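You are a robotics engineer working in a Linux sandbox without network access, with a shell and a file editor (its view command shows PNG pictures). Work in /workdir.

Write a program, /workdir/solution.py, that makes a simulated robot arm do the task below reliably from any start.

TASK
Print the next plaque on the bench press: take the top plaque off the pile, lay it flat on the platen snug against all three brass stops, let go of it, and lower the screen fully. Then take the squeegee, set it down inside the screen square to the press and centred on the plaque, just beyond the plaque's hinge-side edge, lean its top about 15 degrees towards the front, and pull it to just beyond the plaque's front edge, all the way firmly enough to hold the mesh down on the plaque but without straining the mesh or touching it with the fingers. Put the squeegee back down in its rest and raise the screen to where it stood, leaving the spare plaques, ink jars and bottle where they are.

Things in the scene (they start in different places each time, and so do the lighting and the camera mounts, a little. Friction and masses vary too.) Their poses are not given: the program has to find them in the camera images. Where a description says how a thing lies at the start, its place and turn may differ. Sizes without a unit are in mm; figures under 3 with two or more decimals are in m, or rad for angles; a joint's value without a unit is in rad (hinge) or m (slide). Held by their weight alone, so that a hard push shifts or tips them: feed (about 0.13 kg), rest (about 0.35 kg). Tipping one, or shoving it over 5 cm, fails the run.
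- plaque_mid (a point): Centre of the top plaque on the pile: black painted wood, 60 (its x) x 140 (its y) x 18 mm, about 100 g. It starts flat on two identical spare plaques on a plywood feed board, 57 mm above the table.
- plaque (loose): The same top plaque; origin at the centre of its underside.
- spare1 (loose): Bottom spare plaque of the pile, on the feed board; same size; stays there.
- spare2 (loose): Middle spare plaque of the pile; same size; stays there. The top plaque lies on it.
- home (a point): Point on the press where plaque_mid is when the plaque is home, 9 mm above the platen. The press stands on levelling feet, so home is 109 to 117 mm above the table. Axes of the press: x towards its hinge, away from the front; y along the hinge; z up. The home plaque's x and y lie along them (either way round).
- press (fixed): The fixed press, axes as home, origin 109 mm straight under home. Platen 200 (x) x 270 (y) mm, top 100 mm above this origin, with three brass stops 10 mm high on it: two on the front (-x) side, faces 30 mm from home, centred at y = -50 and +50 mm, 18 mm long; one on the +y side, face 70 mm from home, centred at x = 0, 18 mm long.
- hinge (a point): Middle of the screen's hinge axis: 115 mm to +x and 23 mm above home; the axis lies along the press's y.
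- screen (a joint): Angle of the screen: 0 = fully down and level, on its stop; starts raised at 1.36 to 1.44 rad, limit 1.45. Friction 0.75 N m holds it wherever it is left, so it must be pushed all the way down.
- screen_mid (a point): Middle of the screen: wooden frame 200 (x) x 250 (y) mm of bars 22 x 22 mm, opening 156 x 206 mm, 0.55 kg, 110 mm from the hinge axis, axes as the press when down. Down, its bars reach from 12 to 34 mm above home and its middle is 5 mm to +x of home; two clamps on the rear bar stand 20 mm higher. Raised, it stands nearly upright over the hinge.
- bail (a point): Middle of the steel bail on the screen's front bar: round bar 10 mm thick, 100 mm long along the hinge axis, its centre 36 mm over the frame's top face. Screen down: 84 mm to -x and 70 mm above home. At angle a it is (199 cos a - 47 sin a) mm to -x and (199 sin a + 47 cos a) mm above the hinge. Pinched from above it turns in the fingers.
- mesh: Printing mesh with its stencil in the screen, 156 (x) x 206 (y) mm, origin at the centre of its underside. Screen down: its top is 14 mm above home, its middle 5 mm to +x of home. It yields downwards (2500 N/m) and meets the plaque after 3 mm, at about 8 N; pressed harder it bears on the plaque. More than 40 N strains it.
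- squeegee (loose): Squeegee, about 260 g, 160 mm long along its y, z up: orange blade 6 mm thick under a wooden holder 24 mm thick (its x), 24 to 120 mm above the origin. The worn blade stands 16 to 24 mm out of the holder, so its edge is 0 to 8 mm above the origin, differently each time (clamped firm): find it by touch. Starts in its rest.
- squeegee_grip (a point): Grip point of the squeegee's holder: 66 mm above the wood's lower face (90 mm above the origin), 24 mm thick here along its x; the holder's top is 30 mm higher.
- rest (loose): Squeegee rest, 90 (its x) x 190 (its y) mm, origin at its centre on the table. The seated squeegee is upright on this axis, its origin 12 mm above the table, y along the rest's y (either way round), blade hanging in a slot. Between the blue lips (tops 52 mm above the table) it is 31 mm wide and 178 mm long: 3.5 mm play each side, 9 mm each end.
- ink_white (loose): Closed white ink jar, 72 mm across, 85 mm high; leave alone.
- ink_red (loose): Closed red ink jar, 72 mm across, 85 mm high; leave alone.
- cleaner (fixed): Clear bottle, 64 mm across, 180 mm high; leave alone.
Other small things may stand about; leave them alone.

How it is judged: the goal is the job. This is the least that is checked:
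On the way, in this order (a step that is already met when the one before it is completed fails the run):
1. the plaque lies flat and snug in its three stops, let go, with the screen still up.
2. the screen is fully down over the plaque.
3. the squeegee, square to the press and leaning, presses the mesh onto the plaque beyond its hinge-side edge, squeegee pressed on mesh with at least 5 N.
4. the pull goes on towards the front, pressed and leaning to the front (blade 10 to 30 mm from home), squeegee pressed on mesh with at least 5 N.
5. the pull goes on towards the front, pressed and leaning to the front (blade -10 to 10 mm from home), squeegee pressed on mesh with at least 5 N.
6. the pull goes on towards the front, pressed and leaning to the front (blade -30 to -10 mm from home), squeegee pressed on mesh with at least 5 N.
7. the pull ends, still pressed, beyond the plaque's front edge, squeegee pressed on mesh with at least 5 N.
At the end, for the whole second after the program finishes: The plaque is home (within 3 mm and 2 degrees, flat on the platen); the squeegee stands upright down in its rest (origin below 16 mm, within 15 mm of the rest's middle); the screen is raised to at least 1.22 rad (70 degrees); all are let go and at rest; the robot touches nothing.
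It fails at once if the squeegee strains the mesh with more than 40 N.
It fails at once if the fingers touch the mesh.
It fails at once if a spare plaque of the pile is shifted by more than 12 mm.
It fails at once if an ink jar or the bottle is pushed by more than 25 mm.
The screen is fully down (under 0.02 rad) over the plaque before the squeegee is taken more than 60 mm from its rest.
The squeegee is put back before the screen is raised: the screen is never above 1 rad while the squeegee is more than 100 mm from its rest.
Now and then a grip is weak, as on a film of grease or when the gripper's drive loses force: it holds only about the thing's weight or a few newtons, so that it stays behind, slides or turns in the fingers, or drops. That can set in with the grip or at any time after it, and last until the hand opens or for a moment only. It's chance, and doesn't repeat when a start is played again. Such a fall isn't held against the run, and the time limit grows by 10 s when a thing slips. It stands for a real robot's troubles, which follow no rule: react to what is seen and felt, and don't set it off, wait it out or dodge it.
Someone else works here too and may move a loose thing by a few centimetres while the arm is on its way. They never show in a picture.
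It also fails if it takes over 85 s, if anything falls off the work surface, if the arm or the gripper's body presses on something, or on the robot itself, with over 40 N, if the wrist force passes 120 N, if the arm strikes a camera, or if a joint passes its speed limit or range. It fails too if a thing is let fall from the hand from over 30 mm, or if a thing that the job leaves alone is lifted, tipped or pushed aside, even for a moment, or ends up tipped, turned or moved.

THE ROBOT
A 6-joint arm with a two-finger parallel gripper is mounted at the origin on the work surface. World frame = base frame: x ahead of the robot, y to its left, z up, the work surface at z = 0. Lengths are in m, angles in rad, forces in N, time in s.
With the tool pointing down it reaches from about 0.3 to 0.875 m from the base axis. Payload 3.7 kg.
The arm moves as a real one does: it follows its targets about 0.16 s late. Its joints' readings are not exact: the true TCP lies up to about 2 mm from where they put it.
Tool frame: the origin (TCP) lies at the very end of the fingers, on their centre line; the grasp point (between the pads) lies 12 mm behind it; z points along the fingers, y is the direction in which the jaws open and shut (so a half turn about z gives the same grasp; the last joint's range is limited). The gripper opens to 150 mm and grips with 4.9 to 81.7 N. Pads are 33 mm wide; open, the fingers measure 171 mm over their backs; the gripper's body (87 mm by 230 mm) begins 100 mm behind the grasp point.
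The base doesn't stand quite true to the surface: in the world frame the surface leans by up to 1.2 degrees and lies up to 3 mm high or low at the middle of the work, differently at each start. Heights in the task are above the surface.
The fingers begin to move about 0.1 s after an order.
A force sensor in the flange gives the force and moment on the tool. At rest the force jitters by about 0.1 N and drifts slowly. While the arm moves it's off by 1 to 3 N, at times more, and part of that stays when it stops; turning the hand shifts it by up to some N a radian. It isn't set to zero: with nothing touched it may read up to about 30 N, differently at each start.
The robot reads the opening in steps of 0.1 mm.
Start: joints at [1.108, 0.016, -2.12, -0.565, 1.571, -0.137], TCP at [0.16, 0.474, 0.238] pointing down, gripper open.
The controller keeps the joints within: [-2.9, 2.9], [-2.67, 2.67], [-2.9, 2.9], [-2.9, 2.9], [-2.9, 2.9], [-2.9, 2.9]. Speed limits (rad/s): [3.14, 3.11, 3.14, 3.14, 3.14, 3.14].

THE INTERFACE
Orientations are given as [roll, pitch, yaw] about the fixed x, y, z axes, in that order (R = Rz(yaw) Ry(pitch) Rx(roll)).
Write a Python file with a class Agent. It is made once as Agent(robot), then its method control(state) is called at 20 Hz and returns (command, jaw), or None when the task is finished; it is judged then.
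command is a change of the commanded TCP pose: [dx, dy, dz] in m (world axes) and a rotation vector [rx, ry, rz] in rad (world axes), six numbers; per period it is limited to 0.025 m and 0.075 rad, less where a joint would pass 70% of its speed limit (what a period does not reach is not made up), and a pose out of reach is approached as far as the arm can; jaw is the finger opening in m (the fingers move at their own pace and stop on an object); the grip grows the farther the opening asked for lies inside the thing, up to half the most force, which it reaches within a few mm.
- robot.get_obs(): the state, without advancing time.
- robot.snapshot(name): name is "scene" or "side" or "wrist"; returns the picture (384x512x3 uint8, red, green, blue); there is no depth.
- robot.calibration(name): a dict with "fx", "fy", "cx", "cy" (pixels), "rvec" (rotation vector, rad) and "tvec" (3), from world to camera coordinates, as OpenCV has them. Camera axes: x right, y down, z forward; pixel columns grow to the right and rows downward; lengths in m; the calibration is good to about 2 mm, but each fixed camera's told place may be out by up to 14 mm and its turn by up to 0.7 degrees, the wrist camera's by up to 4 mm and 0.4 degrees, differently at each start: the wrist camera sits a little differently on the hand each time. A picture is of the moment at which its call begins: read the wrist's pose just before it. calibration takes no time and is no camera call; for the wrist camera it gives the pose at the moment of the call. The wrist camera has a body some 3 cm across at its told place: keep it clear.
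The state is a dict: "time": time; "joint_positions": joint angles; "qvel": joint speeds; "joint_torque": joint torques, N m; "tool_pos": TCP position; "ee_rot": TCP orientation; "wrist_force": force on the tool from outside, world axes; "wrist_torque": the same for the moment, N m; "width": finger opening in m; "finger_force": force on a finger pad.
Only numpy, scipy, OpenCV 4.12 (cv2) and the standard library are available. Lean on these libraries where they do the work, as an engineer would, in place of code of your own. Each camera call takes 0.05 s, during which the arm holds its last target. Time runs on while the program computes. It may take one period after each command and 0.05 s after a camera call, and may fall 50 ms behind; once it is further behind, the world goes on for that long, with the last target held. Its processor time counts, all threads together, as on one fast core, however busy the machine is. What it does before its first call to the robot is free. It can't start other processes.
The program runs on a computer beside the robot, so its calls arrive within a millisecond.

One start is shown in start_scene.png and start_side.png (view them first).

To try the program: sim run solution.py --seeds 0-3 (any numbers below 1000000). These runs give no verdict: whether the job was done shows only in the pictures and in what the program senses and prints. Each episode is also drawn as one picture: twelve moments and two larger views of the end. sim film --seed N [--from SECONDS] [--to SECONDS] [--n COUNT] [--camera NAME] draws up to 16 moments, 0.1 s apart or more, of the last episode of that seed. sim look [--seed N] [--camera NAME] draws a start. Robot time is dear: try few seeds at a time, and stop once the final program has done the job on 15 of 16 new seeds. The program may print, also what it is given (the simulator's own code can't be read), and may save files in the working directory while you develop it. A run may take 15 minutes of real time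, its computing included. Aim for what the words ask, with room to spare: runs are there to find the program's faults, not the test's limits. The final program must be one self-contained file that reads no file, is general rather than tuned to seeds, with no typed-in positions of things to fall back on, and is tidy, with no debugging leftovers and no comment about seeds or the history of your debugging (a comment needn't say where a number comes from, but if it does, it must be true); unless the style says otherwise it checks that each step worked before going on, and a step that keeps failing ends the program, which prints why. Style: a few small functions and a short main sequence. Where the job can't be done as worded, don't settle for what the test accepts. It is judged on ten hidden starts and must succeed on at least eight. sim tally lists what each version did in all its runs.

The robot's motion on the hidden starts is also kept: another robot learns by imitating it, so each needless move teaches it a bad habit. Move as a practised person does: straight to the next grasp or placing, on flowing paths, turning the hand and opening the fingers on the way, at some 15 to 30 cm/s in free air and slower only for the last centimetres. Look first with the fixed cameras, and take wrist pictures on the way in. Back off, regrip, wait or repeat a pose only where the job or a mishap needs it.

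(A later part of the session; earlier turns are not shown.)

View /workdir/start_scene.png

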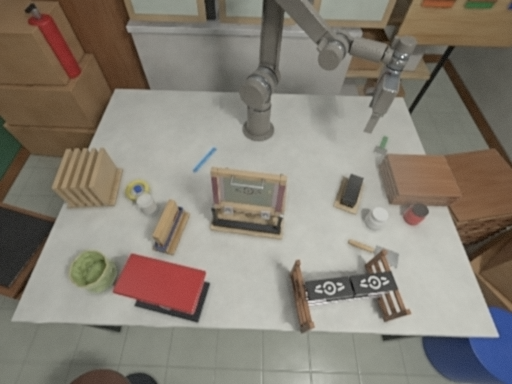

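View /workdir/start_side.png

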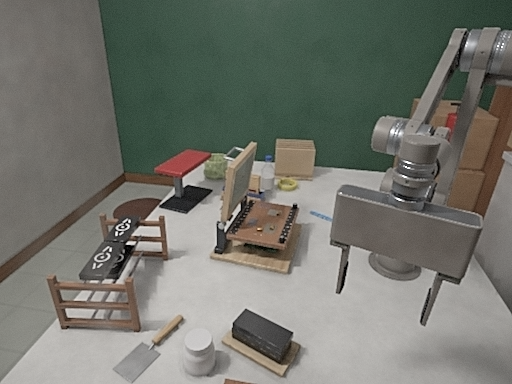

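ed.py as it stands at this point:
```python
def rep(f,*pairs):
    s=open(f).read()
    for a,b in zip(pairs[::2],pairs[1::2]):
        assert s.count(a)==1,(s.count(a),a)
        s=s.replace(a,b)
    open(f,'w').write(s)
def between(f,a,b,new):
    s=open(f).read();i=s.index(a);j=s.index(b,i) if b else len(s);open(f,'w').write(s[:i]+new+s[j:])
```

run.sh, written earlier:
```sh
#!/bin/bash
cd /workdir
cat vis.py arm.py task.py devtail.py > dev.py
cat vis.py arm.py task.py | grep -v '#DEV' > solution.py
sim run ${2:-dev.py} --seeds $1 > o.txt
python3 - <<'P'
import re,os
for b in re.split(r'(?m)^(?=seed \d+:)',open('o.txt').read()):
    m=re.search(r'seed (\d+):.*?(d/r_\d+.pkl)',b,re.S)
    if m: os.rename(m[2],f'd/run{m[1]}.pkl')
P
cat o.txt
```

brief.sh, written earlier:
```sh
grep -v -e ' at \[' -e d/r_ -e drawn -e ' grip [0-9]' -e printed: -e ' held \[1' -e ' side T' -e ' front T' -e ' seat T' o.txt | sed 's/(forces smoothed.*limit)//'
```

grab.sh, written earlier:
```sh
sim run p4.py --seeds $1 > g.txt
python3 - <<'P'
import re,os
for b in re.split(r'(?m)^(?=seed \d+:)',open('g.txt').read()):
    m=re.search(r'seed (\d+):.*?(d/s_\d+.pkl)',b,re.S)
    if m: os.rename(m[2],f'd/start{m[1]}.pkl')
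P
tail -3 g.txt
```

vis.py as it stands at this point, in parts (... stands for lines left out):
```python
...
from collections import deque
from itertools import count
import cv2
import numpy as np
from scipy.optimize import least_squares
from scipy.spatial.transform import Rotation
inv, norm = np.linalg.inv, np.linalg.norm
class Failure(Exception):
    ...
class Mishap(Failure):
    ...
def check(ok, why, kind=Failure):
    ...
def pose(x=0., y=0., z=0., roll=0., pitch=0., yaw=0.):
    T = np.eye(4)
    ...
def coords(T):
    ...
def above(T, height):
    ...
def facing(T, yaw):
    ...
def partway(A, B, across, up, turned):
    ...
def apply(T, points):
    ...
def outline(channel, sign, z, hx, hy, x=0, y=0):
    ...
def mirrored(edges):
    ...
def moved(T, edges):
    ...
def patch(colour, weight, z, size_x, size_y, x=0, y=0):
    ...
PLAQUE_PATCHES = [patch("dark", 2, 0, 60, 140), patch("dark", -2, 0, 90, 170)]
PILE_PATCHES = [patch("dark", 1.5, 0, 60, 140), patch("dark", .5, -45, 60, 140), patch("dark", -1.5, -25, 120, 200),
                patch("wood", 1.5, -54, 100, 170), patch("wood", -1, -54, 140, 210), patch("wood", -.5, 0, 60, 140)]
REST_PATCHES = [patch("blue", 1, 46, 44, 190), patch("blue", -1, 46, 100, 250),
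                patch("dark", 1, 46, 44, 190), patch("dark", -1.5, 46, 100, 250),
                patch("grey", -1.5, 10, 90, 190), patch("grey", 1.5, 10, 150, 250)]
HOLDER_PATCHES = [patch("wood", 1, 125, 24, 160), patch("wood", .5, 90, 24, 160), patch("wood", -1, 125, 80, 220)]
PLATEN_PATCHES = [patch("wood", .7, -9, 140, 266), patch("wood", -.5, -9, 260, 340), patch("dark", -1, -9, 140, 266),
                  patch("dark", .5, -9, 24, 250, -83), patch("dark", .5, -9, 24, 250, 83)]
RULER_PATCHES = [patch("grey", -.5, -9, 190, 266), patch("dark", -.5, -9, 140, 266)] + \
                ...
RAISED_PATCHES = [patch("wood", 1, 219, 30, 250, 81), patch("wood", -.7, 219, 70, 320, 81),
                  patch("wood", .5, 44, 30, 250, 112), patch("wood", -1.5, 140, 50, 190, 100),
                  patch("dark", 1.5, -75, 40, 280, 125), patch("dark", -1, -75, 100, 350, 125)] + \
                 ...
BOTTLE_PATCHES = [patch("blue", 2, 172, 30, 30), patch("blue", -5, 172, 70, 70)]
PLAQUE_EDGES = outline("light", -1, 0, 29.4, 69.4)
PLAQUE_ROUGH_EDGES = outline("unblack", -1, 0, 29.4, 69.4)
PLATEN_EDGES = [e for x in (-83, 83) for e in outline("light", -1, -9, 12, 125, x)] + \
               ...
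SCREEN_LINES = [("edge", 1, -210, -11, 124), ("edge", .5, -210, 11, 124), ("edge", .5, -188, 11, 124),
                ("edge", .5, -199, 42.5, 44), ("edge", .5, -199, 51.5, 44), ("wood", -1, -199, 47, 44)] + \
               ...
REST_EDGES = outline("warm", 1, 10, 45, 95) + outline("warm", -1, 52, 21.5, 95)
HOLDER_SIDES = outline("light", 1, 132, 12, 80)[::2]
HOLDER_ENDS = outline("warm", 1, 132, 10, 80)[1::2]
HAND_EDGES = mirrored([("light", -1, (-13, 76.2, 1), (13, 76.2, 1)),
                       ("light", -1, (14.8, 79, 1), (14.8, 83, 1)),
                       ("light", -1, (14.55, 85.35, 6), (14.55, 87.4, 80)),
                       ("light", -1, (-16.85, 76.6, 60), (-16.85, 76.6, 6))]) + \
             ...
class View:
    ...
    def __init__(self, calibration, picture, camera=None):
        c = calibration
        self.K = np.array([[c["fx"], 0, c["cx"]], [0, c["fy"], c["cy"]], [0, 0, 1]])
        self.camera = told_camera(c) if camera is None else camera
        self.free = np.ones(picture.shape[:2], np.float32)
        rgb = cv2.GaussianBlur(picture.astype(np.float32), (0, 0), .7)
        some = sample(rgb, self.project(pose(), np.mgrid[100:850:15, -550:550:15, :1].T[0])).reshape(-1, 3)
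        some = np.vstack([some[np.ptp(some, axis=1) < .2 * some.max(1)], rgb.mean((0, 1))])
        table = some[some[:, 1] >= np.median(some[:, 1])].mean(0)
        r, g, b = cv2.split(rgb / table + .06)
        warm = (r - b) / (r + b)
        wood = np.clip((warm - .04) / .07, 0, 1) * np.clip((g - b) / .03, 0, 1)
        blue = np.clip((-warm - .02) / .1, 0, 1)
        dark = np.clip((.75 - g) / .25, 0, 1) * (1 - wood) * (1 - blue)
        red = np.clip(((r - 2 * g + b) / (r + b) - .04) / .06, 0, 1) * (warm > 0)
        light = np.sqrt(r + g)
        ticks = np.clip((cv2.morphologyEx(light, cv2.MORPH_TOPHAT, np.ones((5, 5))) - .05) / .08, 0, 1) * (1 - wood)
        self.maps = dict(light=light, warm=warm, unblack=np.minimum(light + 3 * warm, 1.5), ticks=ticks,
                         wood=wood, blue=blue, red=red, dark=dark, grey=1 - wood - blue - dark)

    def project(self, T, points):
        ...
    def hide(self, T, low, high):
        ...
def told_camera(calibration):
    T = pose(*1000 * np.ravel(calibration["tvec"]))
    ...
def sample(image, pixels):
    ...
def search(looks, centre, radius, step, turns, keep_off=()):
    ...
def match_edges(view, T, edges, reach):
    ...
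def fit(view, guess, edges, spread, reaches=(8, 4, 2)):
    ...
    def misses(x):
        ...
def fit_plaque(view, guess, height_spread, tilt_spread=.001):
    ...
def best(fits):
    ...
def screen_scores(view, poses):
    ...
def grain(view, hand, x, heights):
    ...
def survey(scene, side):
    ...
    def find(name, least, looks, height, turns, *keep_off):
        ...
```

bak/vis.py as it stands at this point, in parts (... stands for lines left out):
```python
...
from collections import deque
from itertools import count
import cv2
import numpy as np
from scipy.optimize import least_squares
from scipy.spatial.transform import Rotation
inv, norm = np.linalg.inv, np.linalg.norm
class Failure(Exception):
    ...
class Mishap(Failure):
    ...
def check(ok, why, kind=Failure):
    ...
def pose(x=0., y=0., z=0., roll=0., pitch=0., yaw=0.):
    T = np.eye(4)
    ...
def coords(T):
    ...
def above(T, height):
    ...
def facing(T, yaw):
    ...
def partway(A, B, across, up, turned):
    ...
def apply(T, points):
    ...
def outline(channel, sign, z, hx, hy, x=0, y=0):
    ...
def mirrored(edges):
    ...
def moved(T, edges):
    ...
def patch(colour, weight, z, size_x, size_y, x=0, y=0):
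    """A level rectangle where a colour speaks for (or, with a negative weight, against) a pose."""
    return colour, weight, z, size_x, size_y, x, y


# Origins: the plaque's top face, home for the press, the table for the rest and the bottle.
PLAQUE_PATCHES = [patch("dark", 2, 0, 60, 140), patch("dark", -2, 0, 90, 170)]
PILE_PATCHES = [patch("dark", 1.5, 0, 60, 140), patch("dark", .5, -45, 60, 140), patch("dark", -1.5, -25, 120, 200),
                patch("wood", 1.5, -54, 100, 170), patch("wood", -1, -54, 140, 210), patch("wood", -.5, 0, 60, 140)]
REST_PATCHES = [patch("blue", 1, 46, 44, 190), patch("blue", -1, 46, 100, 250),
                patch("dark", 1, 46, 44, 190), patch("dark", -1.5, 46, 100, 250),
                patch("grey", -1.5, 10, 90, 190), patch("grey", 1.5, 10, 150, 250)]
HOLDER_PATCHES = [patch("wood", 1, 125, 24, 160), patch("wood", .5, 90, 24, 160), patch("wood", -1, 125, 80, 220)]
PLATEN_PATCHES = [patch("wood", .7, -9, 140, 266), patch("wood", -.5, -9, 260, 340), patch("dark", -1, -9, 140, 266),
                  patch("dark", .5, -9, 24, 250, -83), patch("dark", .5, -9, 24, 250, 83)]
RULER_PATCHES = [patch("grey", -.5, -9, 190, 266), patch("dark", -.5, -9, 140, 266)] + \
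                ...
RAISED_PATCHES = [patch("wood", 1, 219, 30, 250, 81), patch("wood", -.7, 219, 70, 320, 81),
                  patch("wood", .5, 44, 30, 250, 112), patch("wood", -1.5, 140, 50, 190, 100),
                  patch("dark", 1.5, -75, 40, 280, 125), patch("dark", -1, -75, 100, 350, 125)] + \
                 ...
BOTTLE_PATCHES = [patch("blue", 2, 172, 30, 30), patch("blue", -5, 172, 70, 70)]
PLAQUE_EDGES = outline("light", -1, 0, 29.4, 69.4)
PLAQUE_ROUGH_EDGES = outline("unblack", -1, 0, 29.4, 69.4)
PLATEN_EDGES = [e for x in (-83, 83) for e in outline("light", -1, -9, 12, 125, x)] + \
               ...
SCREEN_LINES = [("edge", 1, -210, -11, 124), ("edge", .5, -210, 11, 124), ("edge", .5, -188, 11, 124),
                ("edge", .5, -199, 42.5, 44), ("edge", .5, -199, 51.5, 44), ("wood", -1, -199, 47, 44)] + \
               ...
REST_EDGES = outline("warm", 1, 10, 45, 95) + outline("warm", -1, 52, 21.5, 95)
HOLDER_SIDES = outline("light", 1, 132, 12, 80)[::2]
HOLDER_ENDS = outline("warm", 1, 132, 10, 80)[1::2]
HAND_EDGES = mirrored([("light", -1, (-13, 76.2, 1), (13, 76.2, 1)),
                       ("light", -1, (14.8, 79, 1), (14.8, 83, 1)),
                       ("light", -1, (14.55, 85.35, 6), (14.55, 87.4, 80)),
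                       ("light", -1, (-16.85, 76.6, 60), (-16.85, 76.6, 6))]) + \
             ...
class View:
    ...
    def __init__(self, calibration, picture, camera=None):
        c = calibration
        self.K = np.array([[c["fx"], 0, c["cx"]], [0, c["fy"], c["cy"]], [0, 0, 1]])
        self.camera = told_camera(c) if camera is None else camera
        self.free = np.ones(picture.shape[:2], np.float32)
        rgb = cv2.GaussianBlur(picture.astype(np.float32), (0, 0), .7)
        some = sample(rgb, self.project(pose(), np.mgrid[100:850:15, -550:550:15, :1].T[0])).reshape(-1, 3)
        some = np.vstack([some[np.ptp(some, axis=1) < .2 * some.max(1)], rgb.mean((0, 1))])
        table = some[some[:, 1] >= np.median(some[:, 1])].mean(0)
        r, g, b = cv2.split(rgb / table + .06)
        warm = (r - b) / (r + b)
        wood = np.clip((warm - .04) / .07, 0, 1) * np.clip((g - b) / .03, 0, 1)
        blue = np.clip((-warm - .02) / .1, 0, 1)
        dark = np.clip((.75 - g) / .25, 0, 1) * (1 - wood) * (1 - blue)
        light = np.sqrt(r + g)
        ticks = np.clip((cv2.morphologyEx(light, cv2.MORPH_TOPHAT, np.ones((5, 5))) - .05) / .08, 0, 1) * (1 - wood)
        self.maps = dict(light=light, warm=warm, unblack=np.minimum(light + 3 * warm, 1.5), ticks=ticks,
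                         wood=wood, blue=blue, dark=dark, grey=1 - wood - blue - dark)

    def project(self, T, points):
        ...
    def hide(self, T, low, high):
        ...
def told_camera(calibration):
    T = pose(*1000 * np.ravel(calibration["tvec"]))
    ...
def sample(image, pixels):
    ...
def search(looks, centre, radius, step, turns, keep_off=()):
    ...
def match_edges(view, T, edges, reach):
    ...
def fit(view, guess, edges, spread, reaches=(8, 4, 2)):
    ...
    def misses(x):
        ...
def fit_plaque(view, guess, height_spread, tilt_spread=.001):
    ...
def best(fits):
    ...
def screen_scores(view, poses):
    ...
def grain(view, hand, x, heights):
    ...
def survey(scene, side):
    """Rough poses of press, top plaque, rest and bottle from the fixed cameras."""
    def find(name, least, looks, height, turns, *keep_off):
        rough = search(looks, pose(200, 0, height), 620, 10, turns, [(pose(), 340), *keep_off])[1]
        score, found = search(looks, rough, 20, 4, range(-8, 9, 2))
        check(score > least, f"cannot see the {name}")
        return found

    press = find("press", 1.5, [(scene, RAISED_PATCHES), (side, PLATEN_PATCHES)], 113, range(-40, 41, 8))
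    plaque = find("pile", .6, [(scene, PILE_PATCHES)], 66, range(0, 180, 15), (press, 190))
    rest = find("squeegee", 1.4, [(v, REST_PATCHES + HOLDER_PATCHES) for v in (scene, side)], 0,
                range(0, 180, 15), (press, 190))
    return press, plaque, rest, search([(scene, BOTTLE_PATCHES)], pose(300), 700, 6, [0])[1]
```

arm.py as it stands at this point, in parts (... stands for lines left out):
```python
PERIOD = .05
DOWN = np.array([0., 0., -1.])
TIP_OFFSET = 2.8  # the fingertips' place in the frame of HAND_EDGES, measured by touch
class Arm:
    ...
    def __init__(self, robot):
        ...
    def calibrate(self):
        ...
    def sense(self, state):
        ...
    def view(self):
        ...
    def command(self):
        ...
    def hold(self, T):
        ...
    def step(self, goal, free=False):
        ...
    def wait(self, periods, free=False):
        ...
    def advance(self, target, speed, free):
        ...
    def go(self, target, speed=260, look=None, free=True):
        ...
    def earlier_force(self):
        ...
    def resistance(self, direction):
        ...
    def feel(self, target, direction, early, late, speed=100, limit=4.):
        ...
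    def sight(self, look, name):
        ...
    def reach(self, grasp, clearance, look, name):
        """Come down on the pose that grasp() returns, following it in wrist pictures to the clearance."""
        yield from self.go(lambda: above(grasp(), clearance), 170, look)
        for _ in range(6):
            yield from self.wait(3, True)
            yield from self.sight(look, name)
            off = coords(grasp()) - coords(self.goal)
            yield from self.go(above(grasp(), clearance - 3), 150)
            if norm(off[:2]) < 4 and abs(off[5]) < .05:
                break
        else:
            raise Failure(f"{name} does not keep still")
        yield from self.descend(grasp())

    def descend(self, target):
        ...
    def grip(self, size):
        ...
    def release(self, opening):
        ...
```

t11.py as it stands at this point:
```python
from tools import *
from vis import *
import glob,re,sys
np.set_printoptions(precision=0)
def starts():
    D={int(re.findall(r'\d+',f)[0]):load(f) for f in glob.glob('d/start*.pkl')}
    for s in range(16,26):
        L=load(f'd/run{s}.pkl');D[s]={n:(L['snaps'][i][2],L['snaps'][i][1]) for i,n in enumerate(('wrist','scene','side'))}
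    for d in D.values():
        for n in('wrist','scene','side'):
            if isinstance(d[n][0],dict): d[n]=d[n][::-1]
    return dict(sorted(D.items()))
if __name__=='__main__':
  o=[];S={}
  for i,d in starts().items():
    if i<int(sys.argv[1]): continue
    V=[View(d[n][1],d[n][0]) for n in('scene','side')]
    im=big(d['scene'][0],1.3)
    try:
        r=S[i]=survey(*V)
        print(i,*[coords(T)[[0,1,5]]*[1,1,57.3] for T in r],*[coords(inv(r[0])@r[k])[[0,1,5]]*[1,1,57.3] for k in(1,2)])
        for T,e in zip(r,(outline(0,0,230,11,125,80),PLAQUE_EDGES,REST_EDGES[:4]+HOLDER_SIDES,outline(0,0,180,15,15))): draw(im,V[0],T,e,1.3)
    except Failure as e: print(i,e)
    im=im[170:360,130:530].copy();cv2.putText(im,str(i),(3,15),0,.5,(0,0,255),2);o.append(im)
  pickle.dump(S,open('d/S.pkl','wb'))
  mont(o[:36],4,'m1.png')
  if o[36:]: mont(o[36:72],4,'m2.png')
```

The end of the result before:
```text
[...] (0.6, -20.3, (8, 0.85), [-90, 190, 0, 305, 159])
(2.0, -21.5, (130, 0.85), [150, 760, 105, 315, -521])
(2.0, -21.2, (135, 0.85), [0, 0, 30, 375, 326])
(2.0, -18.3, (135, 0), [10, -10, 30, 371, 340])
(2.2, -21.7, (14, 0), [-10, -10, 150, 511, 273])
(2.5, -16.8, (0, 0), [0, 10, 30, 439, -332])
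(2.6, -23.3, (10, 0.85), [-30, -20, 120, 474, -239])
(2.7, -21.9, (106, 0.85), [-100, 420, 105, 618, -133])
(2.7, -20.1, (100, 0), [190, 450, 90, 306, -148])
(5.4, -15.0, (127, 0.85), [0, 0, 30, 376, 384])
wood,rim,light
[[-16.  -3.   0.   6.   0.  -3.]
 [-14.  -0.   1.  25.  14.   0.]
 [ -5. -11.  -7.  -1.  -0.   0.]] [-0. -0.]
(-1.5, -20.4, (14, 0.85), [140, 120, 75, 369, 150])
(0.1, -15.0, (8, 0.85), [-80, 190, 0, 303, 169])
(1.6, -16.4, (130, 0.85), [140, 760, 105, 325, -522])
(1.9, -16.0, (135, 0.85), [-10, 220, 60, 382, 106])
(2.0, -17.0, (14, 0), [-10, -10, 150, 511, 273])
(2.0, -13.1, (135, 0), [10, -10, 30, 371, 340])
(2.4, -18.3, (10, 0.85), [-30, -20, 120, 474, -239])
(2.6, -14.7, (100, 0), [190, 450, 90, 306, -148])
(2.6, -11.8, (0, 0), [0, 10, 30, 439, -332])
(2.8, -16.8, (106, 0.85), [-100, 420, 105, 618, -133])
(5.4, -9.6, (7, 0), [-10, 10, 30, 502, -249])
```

```bash
cd /workdir; python3 - <<'E'
from ed import *
rep('vis.py','''        red = np.clip(((r - 2 * g + b) / (r + b) - .04) / .06, 0, 1) * (warm > 0)
''','''        red = np.clip(((r - 2 * g + b) / (r + b) - .04) / .06, 0, 1) * (warm > 0)
        rim = np.clip(cv2.morphologyEx(warm, cv2.MORPH_TOPHAT, np.ones((11, 11))) / .07, 0, 1) * (1 - red)
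''','''dict(light=light, warm=warm, unblack=np.minimum(light + 3 * warm, 1.5), ticks=ticks,
                         wood=wood, blue=blue, red=red, dark=dark,''','''dict(light=light, dim=1.5 - light, warm=warm, unblack=np.minimum(light + 3 * warm, 1.5),
                         ticks=ticks, rim=rim, wood=wood, blue=blue, dark=dark,''',
'REST_PATCHES = [','''# From afar the pile's top may glare; its dark sides and the narrow warm rim of its board still show.
FAR_PILE_PATCHES = [patch("dim", .5, 0, 60, 140), patch("dim", 1.1, -27, 60, 140), patch("dim", .7, -54, 60, 140),
                    patch("rim", -1.4, 0, 60, 140), patch("rim", 2.5, -54, 100, 170), patch("rim", 1.4, -25, 120, 200),
                    patch("wood", -1.9, 0, 60, 140), patch("wood", .6, -54, 100, 170), patch("wood", -.3, -54, 140, 210)]
REST_PATCHES = [''',
'''    plaque = find("pile", .6, [(scene, PILE_PATCHES)], 66, range(0, 180, 15), (press, 190))
''','',
'''    return press, plaque, rest, search''','''    plaque = find("pile", 1.2, [(scene, FAR_PILE_PATCHES)], 66, range(0, 180, 15), (press, 212), (rest, 120))
    return press, plaque, rest, search''',
'''        check(score > least,''','''        log(name, score) #DEV
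        check(score > least,''')
rep('vis.py','''patch("wood", .6, -54, 100, 170), patch("wood", -.3''','''patch("wood", .6, -54, 100, 170),
                    patch("wood", -.3''')
rep('arm.py','''        yield from self.go(lambda: above(grasp(), clearance), 170, look)
''','''        yield from self.go(above(grasp(), 80), 170)
        yield from self.sight(look, name)
        yield from self.go(lambda: above(grasp(), clearance), 170, look)
''')
rep('t11.py',"import glob,re,sys","import glob,re,sys,vis\nSC=[];vis.log=lambda n,s:SC.append(s)","print(i,*[coords","print(i,'%.2f %.2f %.2f'%tuple(SC[-3:]),coords(inv(G[i])@facing(r[1],coords(G[i])[5]))[[0,1,5]]*[1,1,57] if i in G else '',*[coords","o=[];S={}","o=[];S={};G=load('d/GT.pkl')","open('d/S.pkl'","open('d/S2.pkl'",",*[coords(inv(r[0])@r[k])[[0,1,5]]*[1,1,57.3] for k in(1,2)]","")
E
sh grab.sh 140-175; python3 t11.py 0 | cut -c1-100; python3 t11.py 140 >/dev/null
```

View /workdir/m1.png

```text
  printed:
    d/s_14438282.pkl
36 run
0 3.45 3.09 2.48 [-2. -4.  2.] [521. -86.  -8.] [ 452. -333.   79.] [353. 348.  73.] [ 504. -468.   
1 2.75 2.97 3.12 [-0. -0.  0.] [570.  98.   8.] [ 426. -246.   92.] [396. 364.  90.] [ 546. -456.   
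2 3.06 3.11 3.21 [-1.  2.  2.] [536.  -7.  -8.] [ 504. -309.   73.] [518. 314.  79.] [ 576. -474.   
3 2.80 2.84 3.16 [-0.  0. -0.] [536. -10.   4.] [ 564. -340.   92.] [544. 196.  90.] [ 576. -510.   
4 2.80 3.33 2.89 [-2.  3.  2.] [555.  11.  -6.] [ 443. -373.   56.] [470. 370.  90.] [ 546. -498.   
5 3.06 2.55 3.10 [-0. -0.  0.] [549. -33.  -4.] [400. 357.  83.] [ 462. -335.   79.] [ 516. -468.   
6 2.54 3.12 2.87 [ 2. -2. -0.] [570.  56.   0.] [434. 376.  90.] [ 371. -275.  103.] [ 564. -486.   
7 2.52 3.16 2.89 [-4.  2.  0.] [546.  63.  -6.] [ 504. -240.   90.] [455. 331.  83.] [ 486. -444.   
8 3.55 2.75 2.51 [-1. -2.  2.] [519.  33.   6.] [481. 278. 101.] [ 454. -296.   84.] [ 546. -510.   
9 2.79 2.16 3.26 [-0.  4.  2.] [505. -84.   6.] [403. 348. 118.] [ 498. -395.   75.] [ 540. -528.   
10 2.91 3.14 2.25 [4. 2. 4.] [571. -16.  -8.] [ 463. -271.  107.] [450. 320.  84.] [ 534. -486.    0
11 2.73 3.00 3.32 [-0. -0.  0.] [417.  65. -10.] [434. 357.  60.] [ 446. -344.   92.] [ 564. -504.  
12 2.89 2.60 2.99 [-0.  4.  2.] [504. 125.  -8.] [ 559. -176.   98.] [500. 330.  90.] [ 540. -522.  
13 2.81 3.17 3.29 [-2.  2. -0.] [558.  32.  -6.] [ 397. -245.   77.] [395. 332. 103.] [ 486. -474.  
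14 3.19 2.93 1.95 [-0.  4. -2.] [535.  17.   8.] [513. 260.  99.] [ 510. -234.   77.] [ 552. -474.  
15 2.80 2.67 3.25 [-0.  2. -2.] [521.  15.  -8.] [494. 356.  86.] [ 559. -374.  103.] [ 558. -492.  
16 2.61 3.05 3.09 [-3. -2. -0.] [561.  58.  -4.] [ 463. -198.  126.] [457. 313.  97.] [ 522. -438.  
17 2.94 2.88 3.18 [-0. -2.  2.] [534. -22.  -2.] [423. 319. 105.] [ 550. -326.   94.] [ 504. -480.  
18 2.86 2.62 2.99 [1. 2. 0.] [451. -41.  -8.] [482. 355. 109.] [ 416. -367.   97.] [ 516. -486.    0
19 3.06 2.56 3.38 [-0. -3.  1.] [546. -14. -10.] [333. 322.  84.] [ 506. -284.   88.] [ 492. -462.  
20 3.05 3.02 3.38 [-0. -0. -0.] [494. -30.   0.] [383. 251. 120.] [ 532. -403.   83.] [ 468. -510.  
21 2.66 3.08 3.01 [1. 3. 0.] [587.  -4.  -8.] [549. 270.  71.] [ 376. -256.   96.] [ 480. -468.    0
22 2.54 2.70 2.60 [-2. -0.  2.] [566.  10.   2.] [394. 373. 122.] [ 427. -351.   75.] [ 552. -480.  
23 2.69 3.22 2.72 [-1.  3.  2.] [473.  32.  -8.] [ 463. -215.   98.] [540. 296.  84.] [ 528. -450.  
24 3.39 3.08 3.09 [ 2. -0. -1.] [510.  94.   0.] [ 503. -242.   98.] [376. 404.  86.] [ 528. -432.  
25 3.18 3.03 3.12 [ 0. -0.  0.] [520. -86.  -2.] [ 530. -362.   88.] [453. 192. 105.] [ 504. -510.  
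100 3.44 2.33 2.24 [-0.  1. -6.] [501. -18. -10.] [540. 280.  84.] [ 594. -294.   84.] [ 516. -462. 
101 2.82 3.25 2.96 [12. -2.  3.] [570. -24.   2.] [ 406. -403.   58.] [516. 246.  97.] [ 576. -480. 
102 2.77 3.03 3.23 [ 2.  4. -2.] [530. -10.  -2.] [ 412. -369.   75.] [484. 396.  86.] [ 486. -510. 
103 2.62 2.79 3.25 [-2.  2. -0.] [567. -96.   6.] [409. 366. 120.] [ 390. -384.   99.] [ 534. -468. 
104 3.24 2.76 3.12 [-3. -2. -2.] [514.   6.  -8.] [459. 279.  79.] [ 510. -280.   92.] [ 516. -492. 
105 2.51 3.04 3.10 [ 2. -1. -2.] [544.  24.  -2.] [ 418. -402.   71.] [488. 294.  99.] [ 540. -510. 
106 3.16 2.89 2.50 [ 0. -0.  2.] [500.  46.   0.] [454. 266.  86.] [ 372. -222.   75.] [ 492. -438. 
107 2.45 3.12 2.88 [0. 0. 2.] [516. -20.   6.] [ 460. -299.  103.] [426. 306.  81.] [ 528. -456.    
108 3.01 3.29 3.19 [-0.  4.  0.] [530. -66.  -4.] [ 468. -384.  120.] [540. 184.  92.] [ 474. -516. 
109 3.15 2.65 2.86 [ 0. -0. -2.] [551.  54.  -4.] [366. 310.  86.] [ 534. -180.   90.] [ 480. -432. 
110 2.98 2.21 3.30 [-2.  4.  0.] [574.   0.   2.] [397. 266. 118.] [ 486. -379.   82.] [ 510. -498. 
111 3.01 2.61 3.25 [ 0. -2. -1.] [466.  21.   4.] [492. 290.  97.] [ 426. -240.   94.] [ 498. -486. 
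112 2.28 2.97 2.93 [4. 4. 0.] [547.  48. -12.] [510. 300.  88.] [ 433. -275.  101.] [ 516. -498.    
113 2.75 3.07 2.78 [-2. -1. -0.] [427.  36.   4.] [ 511. -272.   84.] [394. 280.  94.] [ 546. -486. 
114 2.77 2.66 3.16 [0. 4. 0.] [534. -74.   6.] [440. 230.  82.] [ 469. -348.   71.] [ 534. -510.    
115 2.51 3.29 2.93 [-4. -4.  0.] [587. -97.   6.] [ 444. -380.   88.] [435. 258.  79.] [ 558. -510. 
116 3.01 2.91 3.07 [-1. -2.  2.] [532.  37.   8.] [ 558. -317.   84.] [352. 290.  77.] [ 486. -474. 
117 2.83 3.21 2.74 [-0. -2. -0.] [460.  30.  -4.] [ 515. -216.  105.] [373. 375.  82.] [ 474. -510. 
118 3.41 3.23 2.61 [-1.  2. -2.] [476. -47.  -6.] [ 434. -396.   84.] [429. 357. 101.] [ 534. -510. 
119 2.63 2.33 3.26 [-0. -4.  0.] [550.  22.  -4.] [374. 262.  62.] [ 556. -377.  105.] [ 528. -522. 
120 3.18 2.36 3.21 [ 0. -0. -2.] [558. -31.   4.] [503. 281.  73.] [ 620. -264.   90.] [ 510. -522. 
121 2.43 3.38 3.03 [-2.  4.  0.] [550.  -4.   2.] [ 509. -416.  103.] [474. 280.  96.] [ 426. -318. 
122 3.06 2.42 2.96 [-2.  3. -2.] [ 510. -112.   -6.] [476. 218.  79.] [ 440. -376.   96.] [ 564. -49
123 2.64 3.27 3.54 [ 8.  4. -2.] [525. -56.  -6.] [ 401. -308.   47.] [329. 328.  81.] [ 564. -450. 
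124 3.47 3.05 3.15 [ 0. -4.  0.] [567.  42.   4.] [404. 386.  88.] [ 392. -286.   81.] [ 564. -480. 
125 3.48 3.10 2.85 [ 0. -0. -2.] [445. -81.  -8.] [ 441. -375.   79.] [490. 200.  96.] [ 582. -504. 
126 3.17 3.14 3.17 [-4.  2.  2.] [559.  30.   8.] [381. 354. 124.] [ 369. -242.   77.] [ 534. -444. 
127 2.57 2.89 3.04 [-0.  4.  2.] [ 548. -109.    8.] [373. 383. 111.] [ 330. -350.   79.] [ 498. -43
128 2.96 3.04 3.38 [-0.  1.  3.] [476.  84.  -2.] [493. 372. 114.] [ 544. -246.   86.] [ 510. -444. 
129 3.04 3.07 2.75 [ 3. -0. -4.] [539. -57.  10.] [ 511. -307.   71.] [480. 361. 107.] [ 480. -450. 
130 3.37 2.62 2.36 [ 3.  6. -0.] [ 556. -114.    0.] [540. 224.  69.] [ 448. -399.   99.] [ 492. -51
131 3.00 2.80 3.22 [ 0. -4. -2.] [499.  -2.  -8.] [406. 268.  75.] [ 491. -374.   99.] [ 552. -498. 
132 3.33 2.61 3.41 [-0.  4.  2.] [455.  26.   8.] [384. 321. 116.] [ 543. -275.  105.] [ 516. -450. 
133 2.58 3.03 3.17 [ 0. -0.  2.] [534. -50.   2.] [ 533. -316.  128.] [400. 204.  96.] [ 588. -432. 
134 3.01 3.01 3.09 [-4.  0. -2.] [524.  14.   4.] [447. 302.  77.] [ 394. -224.   86.] [ 492. -450. 
135 3.27 2.55 2.44 [15.  3. 17.] [556. -17.   8.] [371. 332. 122.] [ 482. -237.   79.] [ 516. -456. 
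136 2.60 2.68 2.83 [ 0. -0.  0.] [556. -58.  -4.] [ 394. -320.   84.] [546. 193.  79.] [ 516. -498. 
137 2.58 3.19 3.26 [-2.  0.  2.] [517. -28.   4.] [348. 259. 105.] [ 450. -416.  101.] [ 552. -516. 
138 3.10 3.00 3.12 [2. 2. 0.] [545.  65.  10.] [ 534. -262.   90.] [376. 358.  83.] [ 552. -468.    
139 3.03 3.30 3.05 [-0. -0.  0.] [576. -29.  -8.] [ 420. -326.   94.] [384. 361.  77.] [ 498. -492. 
140 2.76 3.01 2.79  [472.  -8.  -8.] [508. 357.  96.] [ 393. -373.   99.] [ 570. -426.    0.]
141 3.01 2.87 3.28  [534.  78. -10.] [ 457. -256.   69.] [384. 334.  86.] [ 558. -450.    0.]
142 2.84 2.37 2.74  [465. -58.   8.] [479. 370.  71.] [ 556. -339.  101.] [ 522. -510.    0.]
143 3.09 2.81 3.22  [460.  26.   2.] [ 372. -286.   77.] [483. 247.  99.] [ 576. -444.    0.]
144 2.99 3.31 2.85  [575.   8.  -8.] [ 555. -305.  105.] [454. 276.  90.] [ 522. -444.    0.]
145 3.05 3.38 3.55  [555. -19.  -6.] [ 346. -387.   60.] [416. 370.  86.] [ 552. -480.    0.]
146 2.32 2.99 2.77  [465.  28.  -4.] [ 403. -261.   79.] [480. 320.  84.] [ 516. -474.    0.]
147 2.86 2.16 2.88  [450. -20.   2.] [600. 256.  86.] [ 529. -395.   69.] [ 390. -516.    0.]
148 3.18 3.18 3.17  [526. -17.   4.] [ 432. -255.   71.] [348. 298. 109.] [ 492. -468.    0.]
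149 3.39 2.76 3.09  [579.  67.   4.] [ 440. -206.   96.] [452. 347.  81.] [ 534. -438.    0.]
150 2.56 2.78 2.63  [547.  38.  -4.] [445. 396.  71.] [ 506. -390.   96.] [ 540. -510.    0.]
151 3.21 2.70 2.54  [ 517. -108.    4.] [574. 196.  77.] [ 395. -372.  105.] [ 570. -444.    0.]
152 2.68 2.76 2.66  [ 450. -100.    0.] [466. 204.  71.] [ 592. -407.   97.] [ 546. -522.    0.]
153 3.43 2.83 2.65  [550.  98.   6.] [ 391. -222.   84.] [464. 384.  81.] [ 504. -426.    0.]
154 3.01 3.02 2.19  [524.   5.  -6.] [ 460. -380.   79.] [548. 263. 107.] [ 516. -516.    0.]
155 2.82 3.20 3.01  [571.  -8.   4.] [ 472. -252.  114.] [519. 292. 101.] [ 522. -468.    0.]
156 3.03 3.03 3.29  [452.  25. -10.] [ 402. -263.   81.] [510. 256.  86.] [ 522. -468.    0.]
157 3.19 3.28 2.98  [560. -24.  -6.] [ 370. -311.   69.] [392. 431.  73.] [ 552. -462.    0.]
158 3.25 2.77 3.34  [560. 106.   2.] [ 493. -174.  131.] [468. 380.  77.] [ 540. -504.    0.]
159 2.76 2.69 3.05  [515. -22.  -6.] [ 397. -370.   79.] [562. 214.  77.] [ 510. -492.    0.]
160 2.51 2.73 2.69  [481. -78.   4.] [435. 299.  69.] [ 450. -394.   79.] [ 582. -492.    0.]
161 2.48 3.16 2.83  [568. -46.  -4.] [ 405. -345.   62.] [456. 194.  96.] [ 510. -468.    0.]
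162 2.61 2.69 2.50  [566. -86.   6.] [451. 264.  81.] [ 488. -316.   99.] [ 540. -426.    0.]
163 3.26 3.33 2.92  [559.   4.   6.] [ 461. -200.   75.] [341. 338. 105.] [ 576. -510.    0.]
164 2.58 2.82 2.81  [520.   6.  -8.] [ 554. -356.   73.] [520. 272. 101.] [ 558. -522.    0.]
165 3.23 2.71 3.17  [549. -12.   8.] [ 459. -372.  101.] [446. 304. 109.] [ 582. -474.    0.]
166 2.61 3.12 3.05  [541.  83.  -6.] [494. 408.  75.] [ 528. -353.  107.] [ 534. -498.    0.]
167 3.36 3.29 2.74  [574. -28.  -8.] [ 580. -319.   81.] [480. 346.  90.] [ 504. -492.    0.]
168 2.42 3.09 2.81  [552. -62.  10.] [ 440. -340.   84.] [425. 282. 101.] [ 570. -438.    0.]
169 3.48 2.80 2.31  [505.  87.   4.] [ 461. -319.  107.] [390. 354.  84.] [ 504. -474.    0.]
170 3.44 2.81 2.80  [559.  36.  10.] [365. 290.  81.] [ 536. -303.  105.] [ 528. -438.    0.]
171 3.15 3.08 3.03  [463. -41.  -4.] [ 474. -306.   86.] [491. 394.  99.] [ 510. -516.    0.]
172 2.78 2.30 3.08  [437. -12.  -4.] [356. 277. 120.] [ 494. -346.   88.] [ 534. -474.    0.]
173 3.32 2.92 3.39  [574.  84.  -2.] [ 417. -271.   73.] [466. 336. 105.] [ 564. -456.    0.]
174 2.81 2.98 3.41  [560.  34.  -2.] [350. 359. 114.] [ 555. -298.  105.] [ 540. -462.    0.]
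175 3.00 2.80 2.76  [478. -35. -10.] [507. 201.  69.] [ 450. -372.  101.] [ 534. -468.    0.]
```

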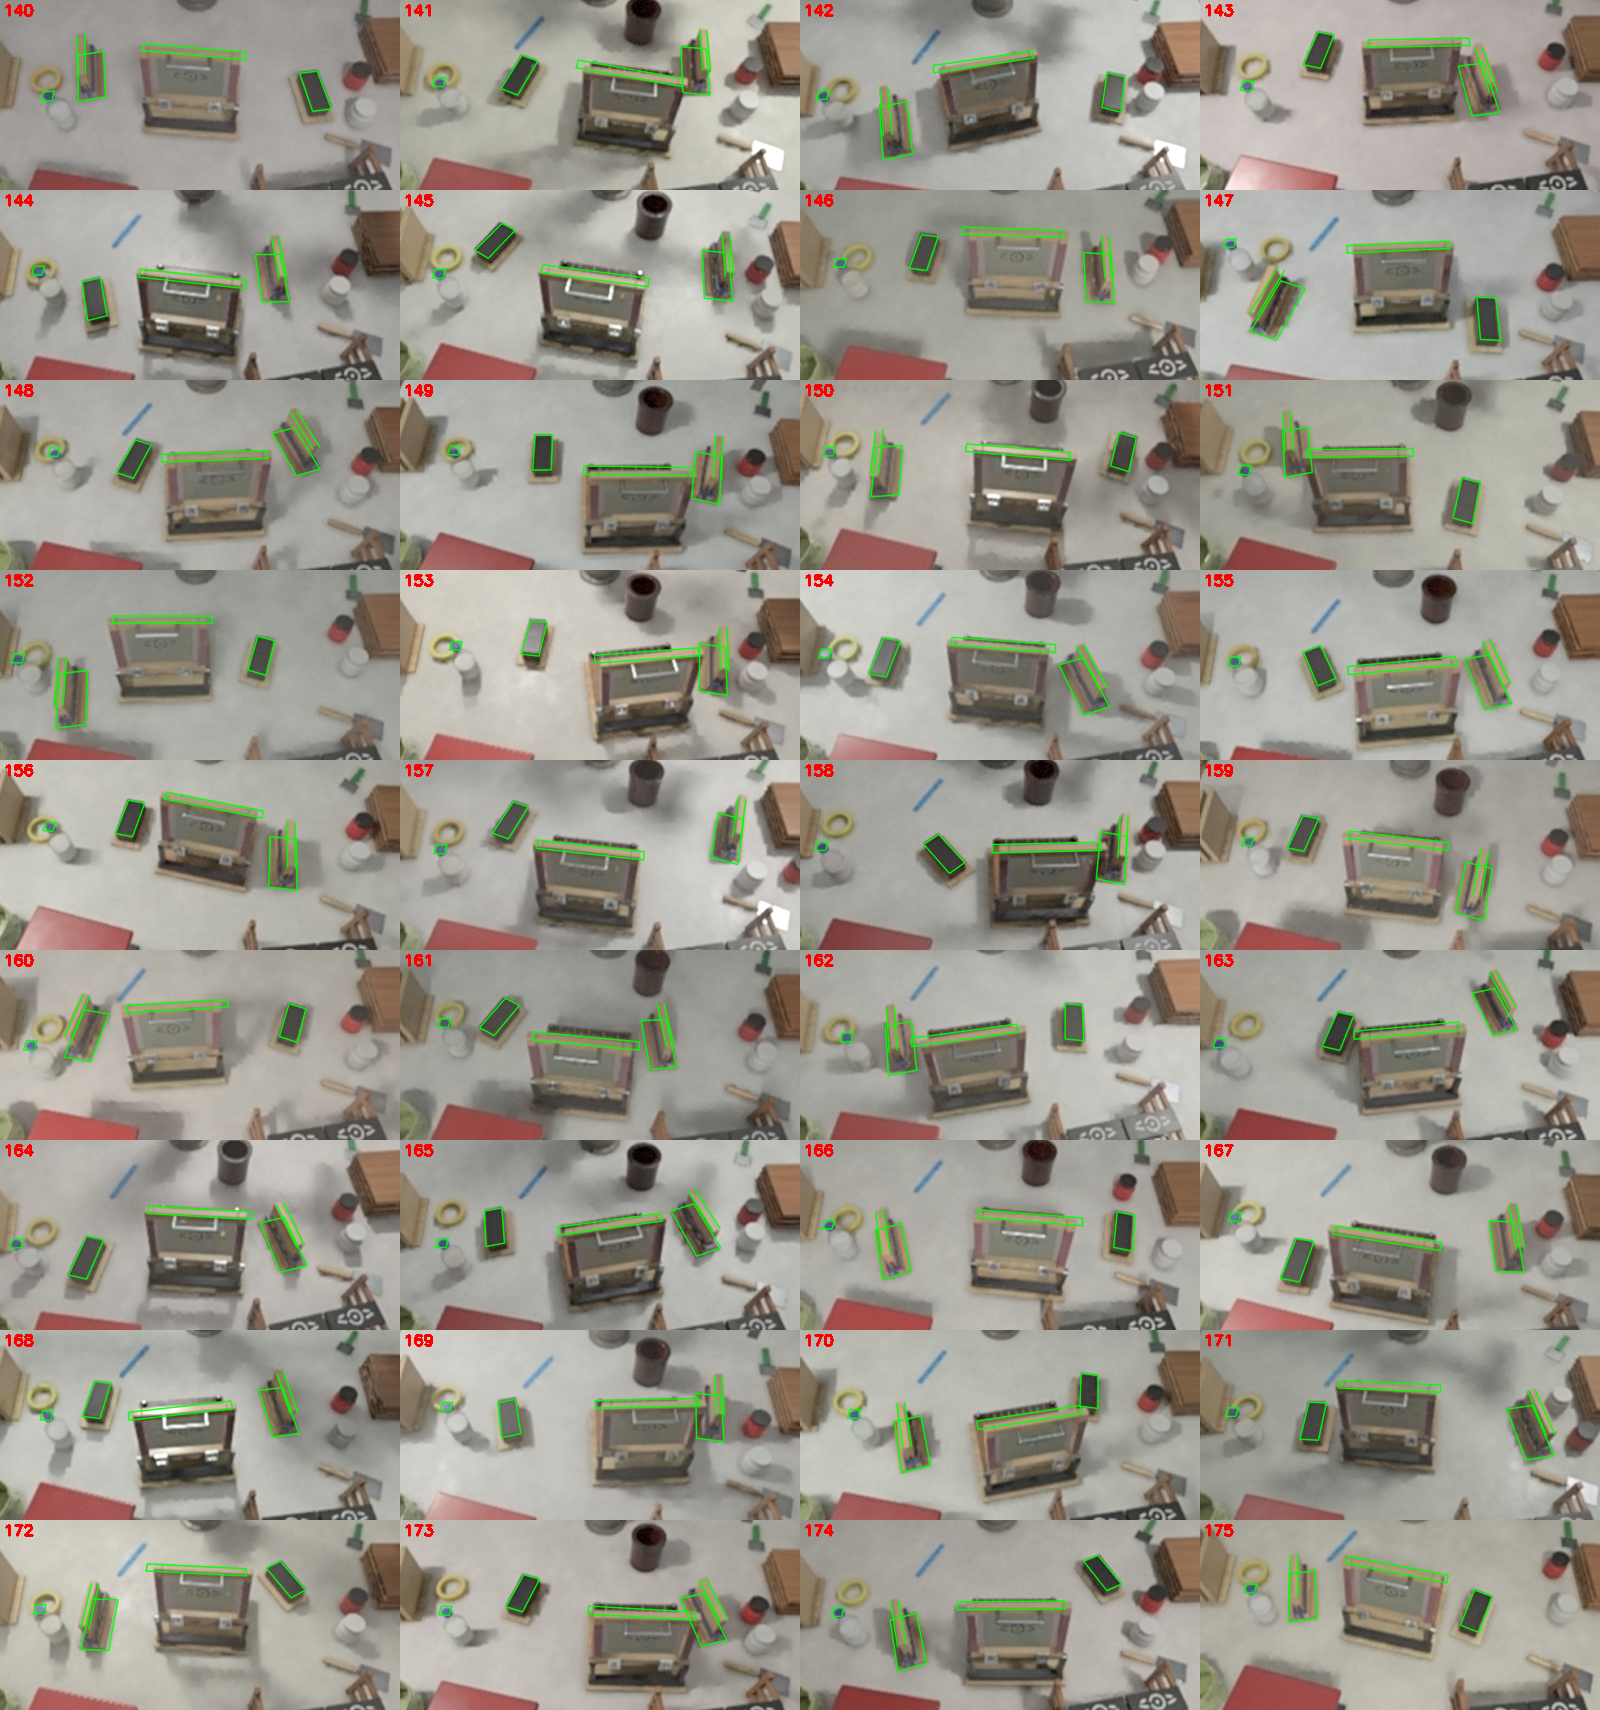

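```bash
cd /workdir; cat > t15.py <<'E'
from t11 import *
r=[]
for i,d in starts().items():
    if i<100: continue
    st=d['st'];hand=pose(*1000*np.asarray(st["tool_pos"]),*st["ee_rot"])@pose(roll=np.pi)
    view=View(d['wrist'][1],d['wrist'][0]);told=view.camera@hand
    a,f=fit(view,inv(view.camera),moved(told,HAND_EDGES),(5,5,5,.007,.007,.007),(16,6,2,2))
    r.append((round(float(a),2),i,round(float(norm((view.camera@f)[:3,3])),1)))
print(sorted(r)[:10],max(x[2] for x in r))
E
python3 t15.py; ./run.sh 100,101,121,166 >/dev/null; sh brief.sh
```

```text
[(0.78, 116, 3.9), (0.81, 135, 4.2), (0.82, 138, 5.2), (0.82, 148, 2.8), (0.84, 132, 1.7), (0.84, 137, 2.9), (0.85, 163, 1.7), (0.85, 174, 3.0), (0.88, 113, 3.2), (0.89, 126, 2.3)] 5.2
seed 100: ran (37.95 s, 0.2 s of it while the program computed)
  peaks : {'wrist_N': 43.67, 'joint_speed': 0.5}
    0.00 press 3.441
    0.00 squeegee 2.334
    0.00 pile 2.243
    0.00 room [ 66.45 140.79]
    2.35 plaque 0.880 [530.19 278.37  61.9    0.     0.    84.67]
    2.65 plaque 0.920 [529.11 278.13  61.39   0.     0.    85.04]
    2.90 plaque 0.890 [529.08 277.82  61.36   0.     0.    85.33]
    6.55 press 0.795 [498.35 -35.77 108.07  -0.09   0.64 -10.6 ]
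    7.75 down True [  6.04 -16.27  -1.25  -0.    -0.03  -0.09]
    8.65 front [  0.44 -16.4   -1.16  -0.    -0.    -0.11]
    10.25 side [  0.42   4.2    5.16   3.67 -16.96   0.59] 146.020
    11.15 press 0.809 [498.33 -34.91 110.76  -0.23   0.75 -10.53]
    11.15 plaque 0.620 [498.78 -35.41 119.75  -0.24   0.75 -11.12]
    11.15 HOME [ 0.42 -0.44  9.    0.    0.   -0.59]
    Plaque home within 0.6 mm and 0.6 degrees.
    12.65 screen 1.379 2.910 1.884 [137.9 138.2]
    16.65 shut [-83.49  -0.08  53.58   0.15  -0.05 -90.01]
    18.85 squeegee 1.728 0.513 1.000 [ 583.71 -297.22   -4.92    0.7     0.11   82.16] 0.478
    19.25 squeegee 1.796 0.374 1.000 [ 582.41 -295.78   -5.09    0.7     0.14   81.57] 0.296
    24.60 touch [-0.21  0.38 -3.02  0.52 -0.02  0.04]
    Pulled from 41 to -39 mm at 14 to 19 N.
    26.30 PULL x 40.504 41.141 -38.744 F 14.370 18.734 dz -0.243
    27.85 rest 0.509 [-1.55 -3.   -0.03  0.    0.    1.43]
    28.15 rest 0.549 [-2.36 -2.5  -0.   -0.   -0.    1.41]
    28.75 rest 0.722 [-0.73 -0.76 -0.02 -0.   -0.    0.84]
    30.10 seat [ 0.4  -0.3  -0.23 -0.04 -0.09  0.11]
    30.90 squeegee 1.780 0.392 1.000 [ 582.84 -295.91   -4.76    0.7     0.14   81.34] 1.292
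    36.60 screen 1.374 3.098 2.076 [137.4]
    Squeegee in its rest, screen back at 1.37 rad. Done.
seed 101: ran (39.39 s, 0.19 s of it while the program computed)
  peaks : {'wrist_N': 32.52, 'joint_speed': 0.53}
    0.00 press 2.816
    0.00 squeegee 3.249
    0.00 pile 2.992
    0.00 room [52.22 49.06]
    4.44 plaque 0.710 [ 389.5  -415.27   62.43   -0.      0.     59.01]
    4.74 plaque 0.730 [ 389.24 -415.31   61.97   -0.01    0.     59.02]
    4.99 plaque 0.740 [ 389.12 -415.05   61.76   -0.01    0.01   59.32]
    8.34 press 0.908 [564.9  -15.34 111.69  -0.68  -0.9    2.25]
    9.34 down True [  5.33 -14.07  -0.27   0.     0.01  -0.12]
    10.29 front [ -0.09 -13.13  -0.26   0.01  -0.07  -0.07]
    11.64 side [ -0.26   3.24   4.84   3.69 -16.94   0.62] 146.020
    12.54 press 0.910 [565.   -15.38 111.56  -0.7   -0.96   2.25]
    12.54 plaque 0.680 [565.18 -15.04 120.56  -0.69  -0.96   1.82]
    12.54 HOME [ 0.34  0.23  9.   -0.    0.   -0.43]
    Plaque home within 0.4 mm and 0.4 degrees.
    14.04 screen 1.433 3.252 2.090 [143.3 143.3]
    18.14 shut [-83.25   1.11  54.01  -0.21  -0.05  90.09]
    20.19 squeegee 1.585 0.493 1.000 [500.81 248.23 -10.1   -0.87   0.75  97.19] 2.319
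    20.64 squeegee 1.659 0.280 1.000 [501.1  247.55 -10.2   -0.86   0.76  97.8 ] 3.117
    26.09 touch [-0.45 -0.61 -5.23 -0.49  0.03 -0.01]
    Pulled from 41 to -39 mm at 14 to 19 N.
    27.79 PULL x 40.841 41.166 -38.840 F 14.368 18.879 dz -0.218
    29.29 rest 0.618 [ 0.24 -0.63  0.08 -0.   -0.   -0.72]
    29.59 rest 0.681 [ 1.14 -0.56  0.05 -0.    0.   -0.75]
    30.19 rest 0.647 [ 0.91  0.16  0.02  0.    0.   -0.52]
    31.54 seat [ 0.46  0.16 -0.25  0.06 -0.1  -0.12]
    32.34 squeegee 1.649 0.341 1.000 [500.89 247.16  -9.96  -0.86   0.78  98.25] -1.671
    38.04 screen 1.423 3.051 1.924 [142.3]
    Squeegee in its rest, screen back at 1.42 rad. Done.
seed 121: ran (6.98 s, 0.18 s of it while the program computed)
  peaks : {'wrist_N': 135.22, 'joint_speed': 0.43}
    0.00 press 2.434
    0.00 squeegee 3.372
    0.00 pile 3.009
    0.00 room [84.53 14.72]
    4.43 plaque 0.920 [ 511.79 -429.47   58.68    0.     -0.    103.63]
    4.73 plaque 0.960 [ 511.58 -429.23   58.87    0.     -0.    103.93]
    4.98 plaque 0.900 [ 511.45 -429.19   59.09    0.     -0.    103.72]
    Stopped: loading the plaque: the hand ran into something
seed 166: ran (38.89 s, 0.14 s of it while the program computed)
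  peaks : {'wrist_N': 32.69, 'joint_speed': 0.53}
    0.00 press 2.608
    0.00 squeegee 3.116
    0.00 pile 3.032
    0.00 room [ 82.32 147.21]
    1.99 plaque 0.880 [488.1  413.26  60.35  -0.    -0.    75.6 ]
    2.29 plaque 0.890 [488.3  413.91  60.71  -0.    -0.    76.41]
    2.54 plaque 0.870 [488.46 414.14  60.62  -0.     0.    76.59]
    6.04 press 0.856 [542.19  75.28 109.33  -0.33   0.86  -5.97]
    7.09 down True [  6.21 -15.78   0.46   0.    -0.04  -0.04]
    7.89 front [  2.15 -16.26   0.54  -0.     0.01  -0.07]
    9.39 side [  0.56   3.02   5.16   3.62 -16.97   0.62] 146.020
    10.29 press 0.849 [541.97  75.3  109.59  -0.38   0.97  -5.94]
    10.29 plaque 0.780 [542.51  75.22 118.58  -0.4    0.96  -6.67]
    10.29 HOME [ 0.39 -0.08  9.   -0.    0.   -0.72]
    Plaque home within 0.4 mm and 0.7 degrees.
    11.79 screen 1.367 3.252 2.163 [136.7 137. ]
    15.89 shut [-83.3    0.3   53.45   0.33   0.14 -90.04]
    18.39 squeegee 1.836 0.448 1.000 [ 531.22 -348.58   -3.16    0.98   -0.07  108.2 ] -3.731
    18.79 squeegee 1.776 0.460 1.000 [ 531.08 -347.65   -3.28    0.98   -0.02  107.71] 0.027
    24.79 touch [-0.35  0.63 -5.32  0.55  0.03 -0.05]
    Pulled from 41 to -39 mm at 16 to 19 N.
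    26.49 PULL x 41.048 41.194 -38.934 F 15.709 18.861 dz -0.516
    28.39 rest 0.741 [ 2.07 -1.3  -0.06 -0.   -0.   -0.02]
    28.69 rest 0.776 [ 1.25 -0.58 -0.03 -0.   -0.   -0.06]
    29.34 rest 0.769 [ 0.1  -0.08 -0.04 -0.   -0.   -0.14]
    30.69 seat [ 0.24 -0.44 -0.26 -0.08 -0.07  0.09]
    31.49 squeegee 1.798 0.358 1.000 [ 531.3  -348.55   -3.36    0.97   -0.07  108.  ] -0.650
    37.54 screen 1.359 3.242 1.749 [135.9]
    Squeegee in its rest, screen back at 1.36 rad. Done.
4 run
```

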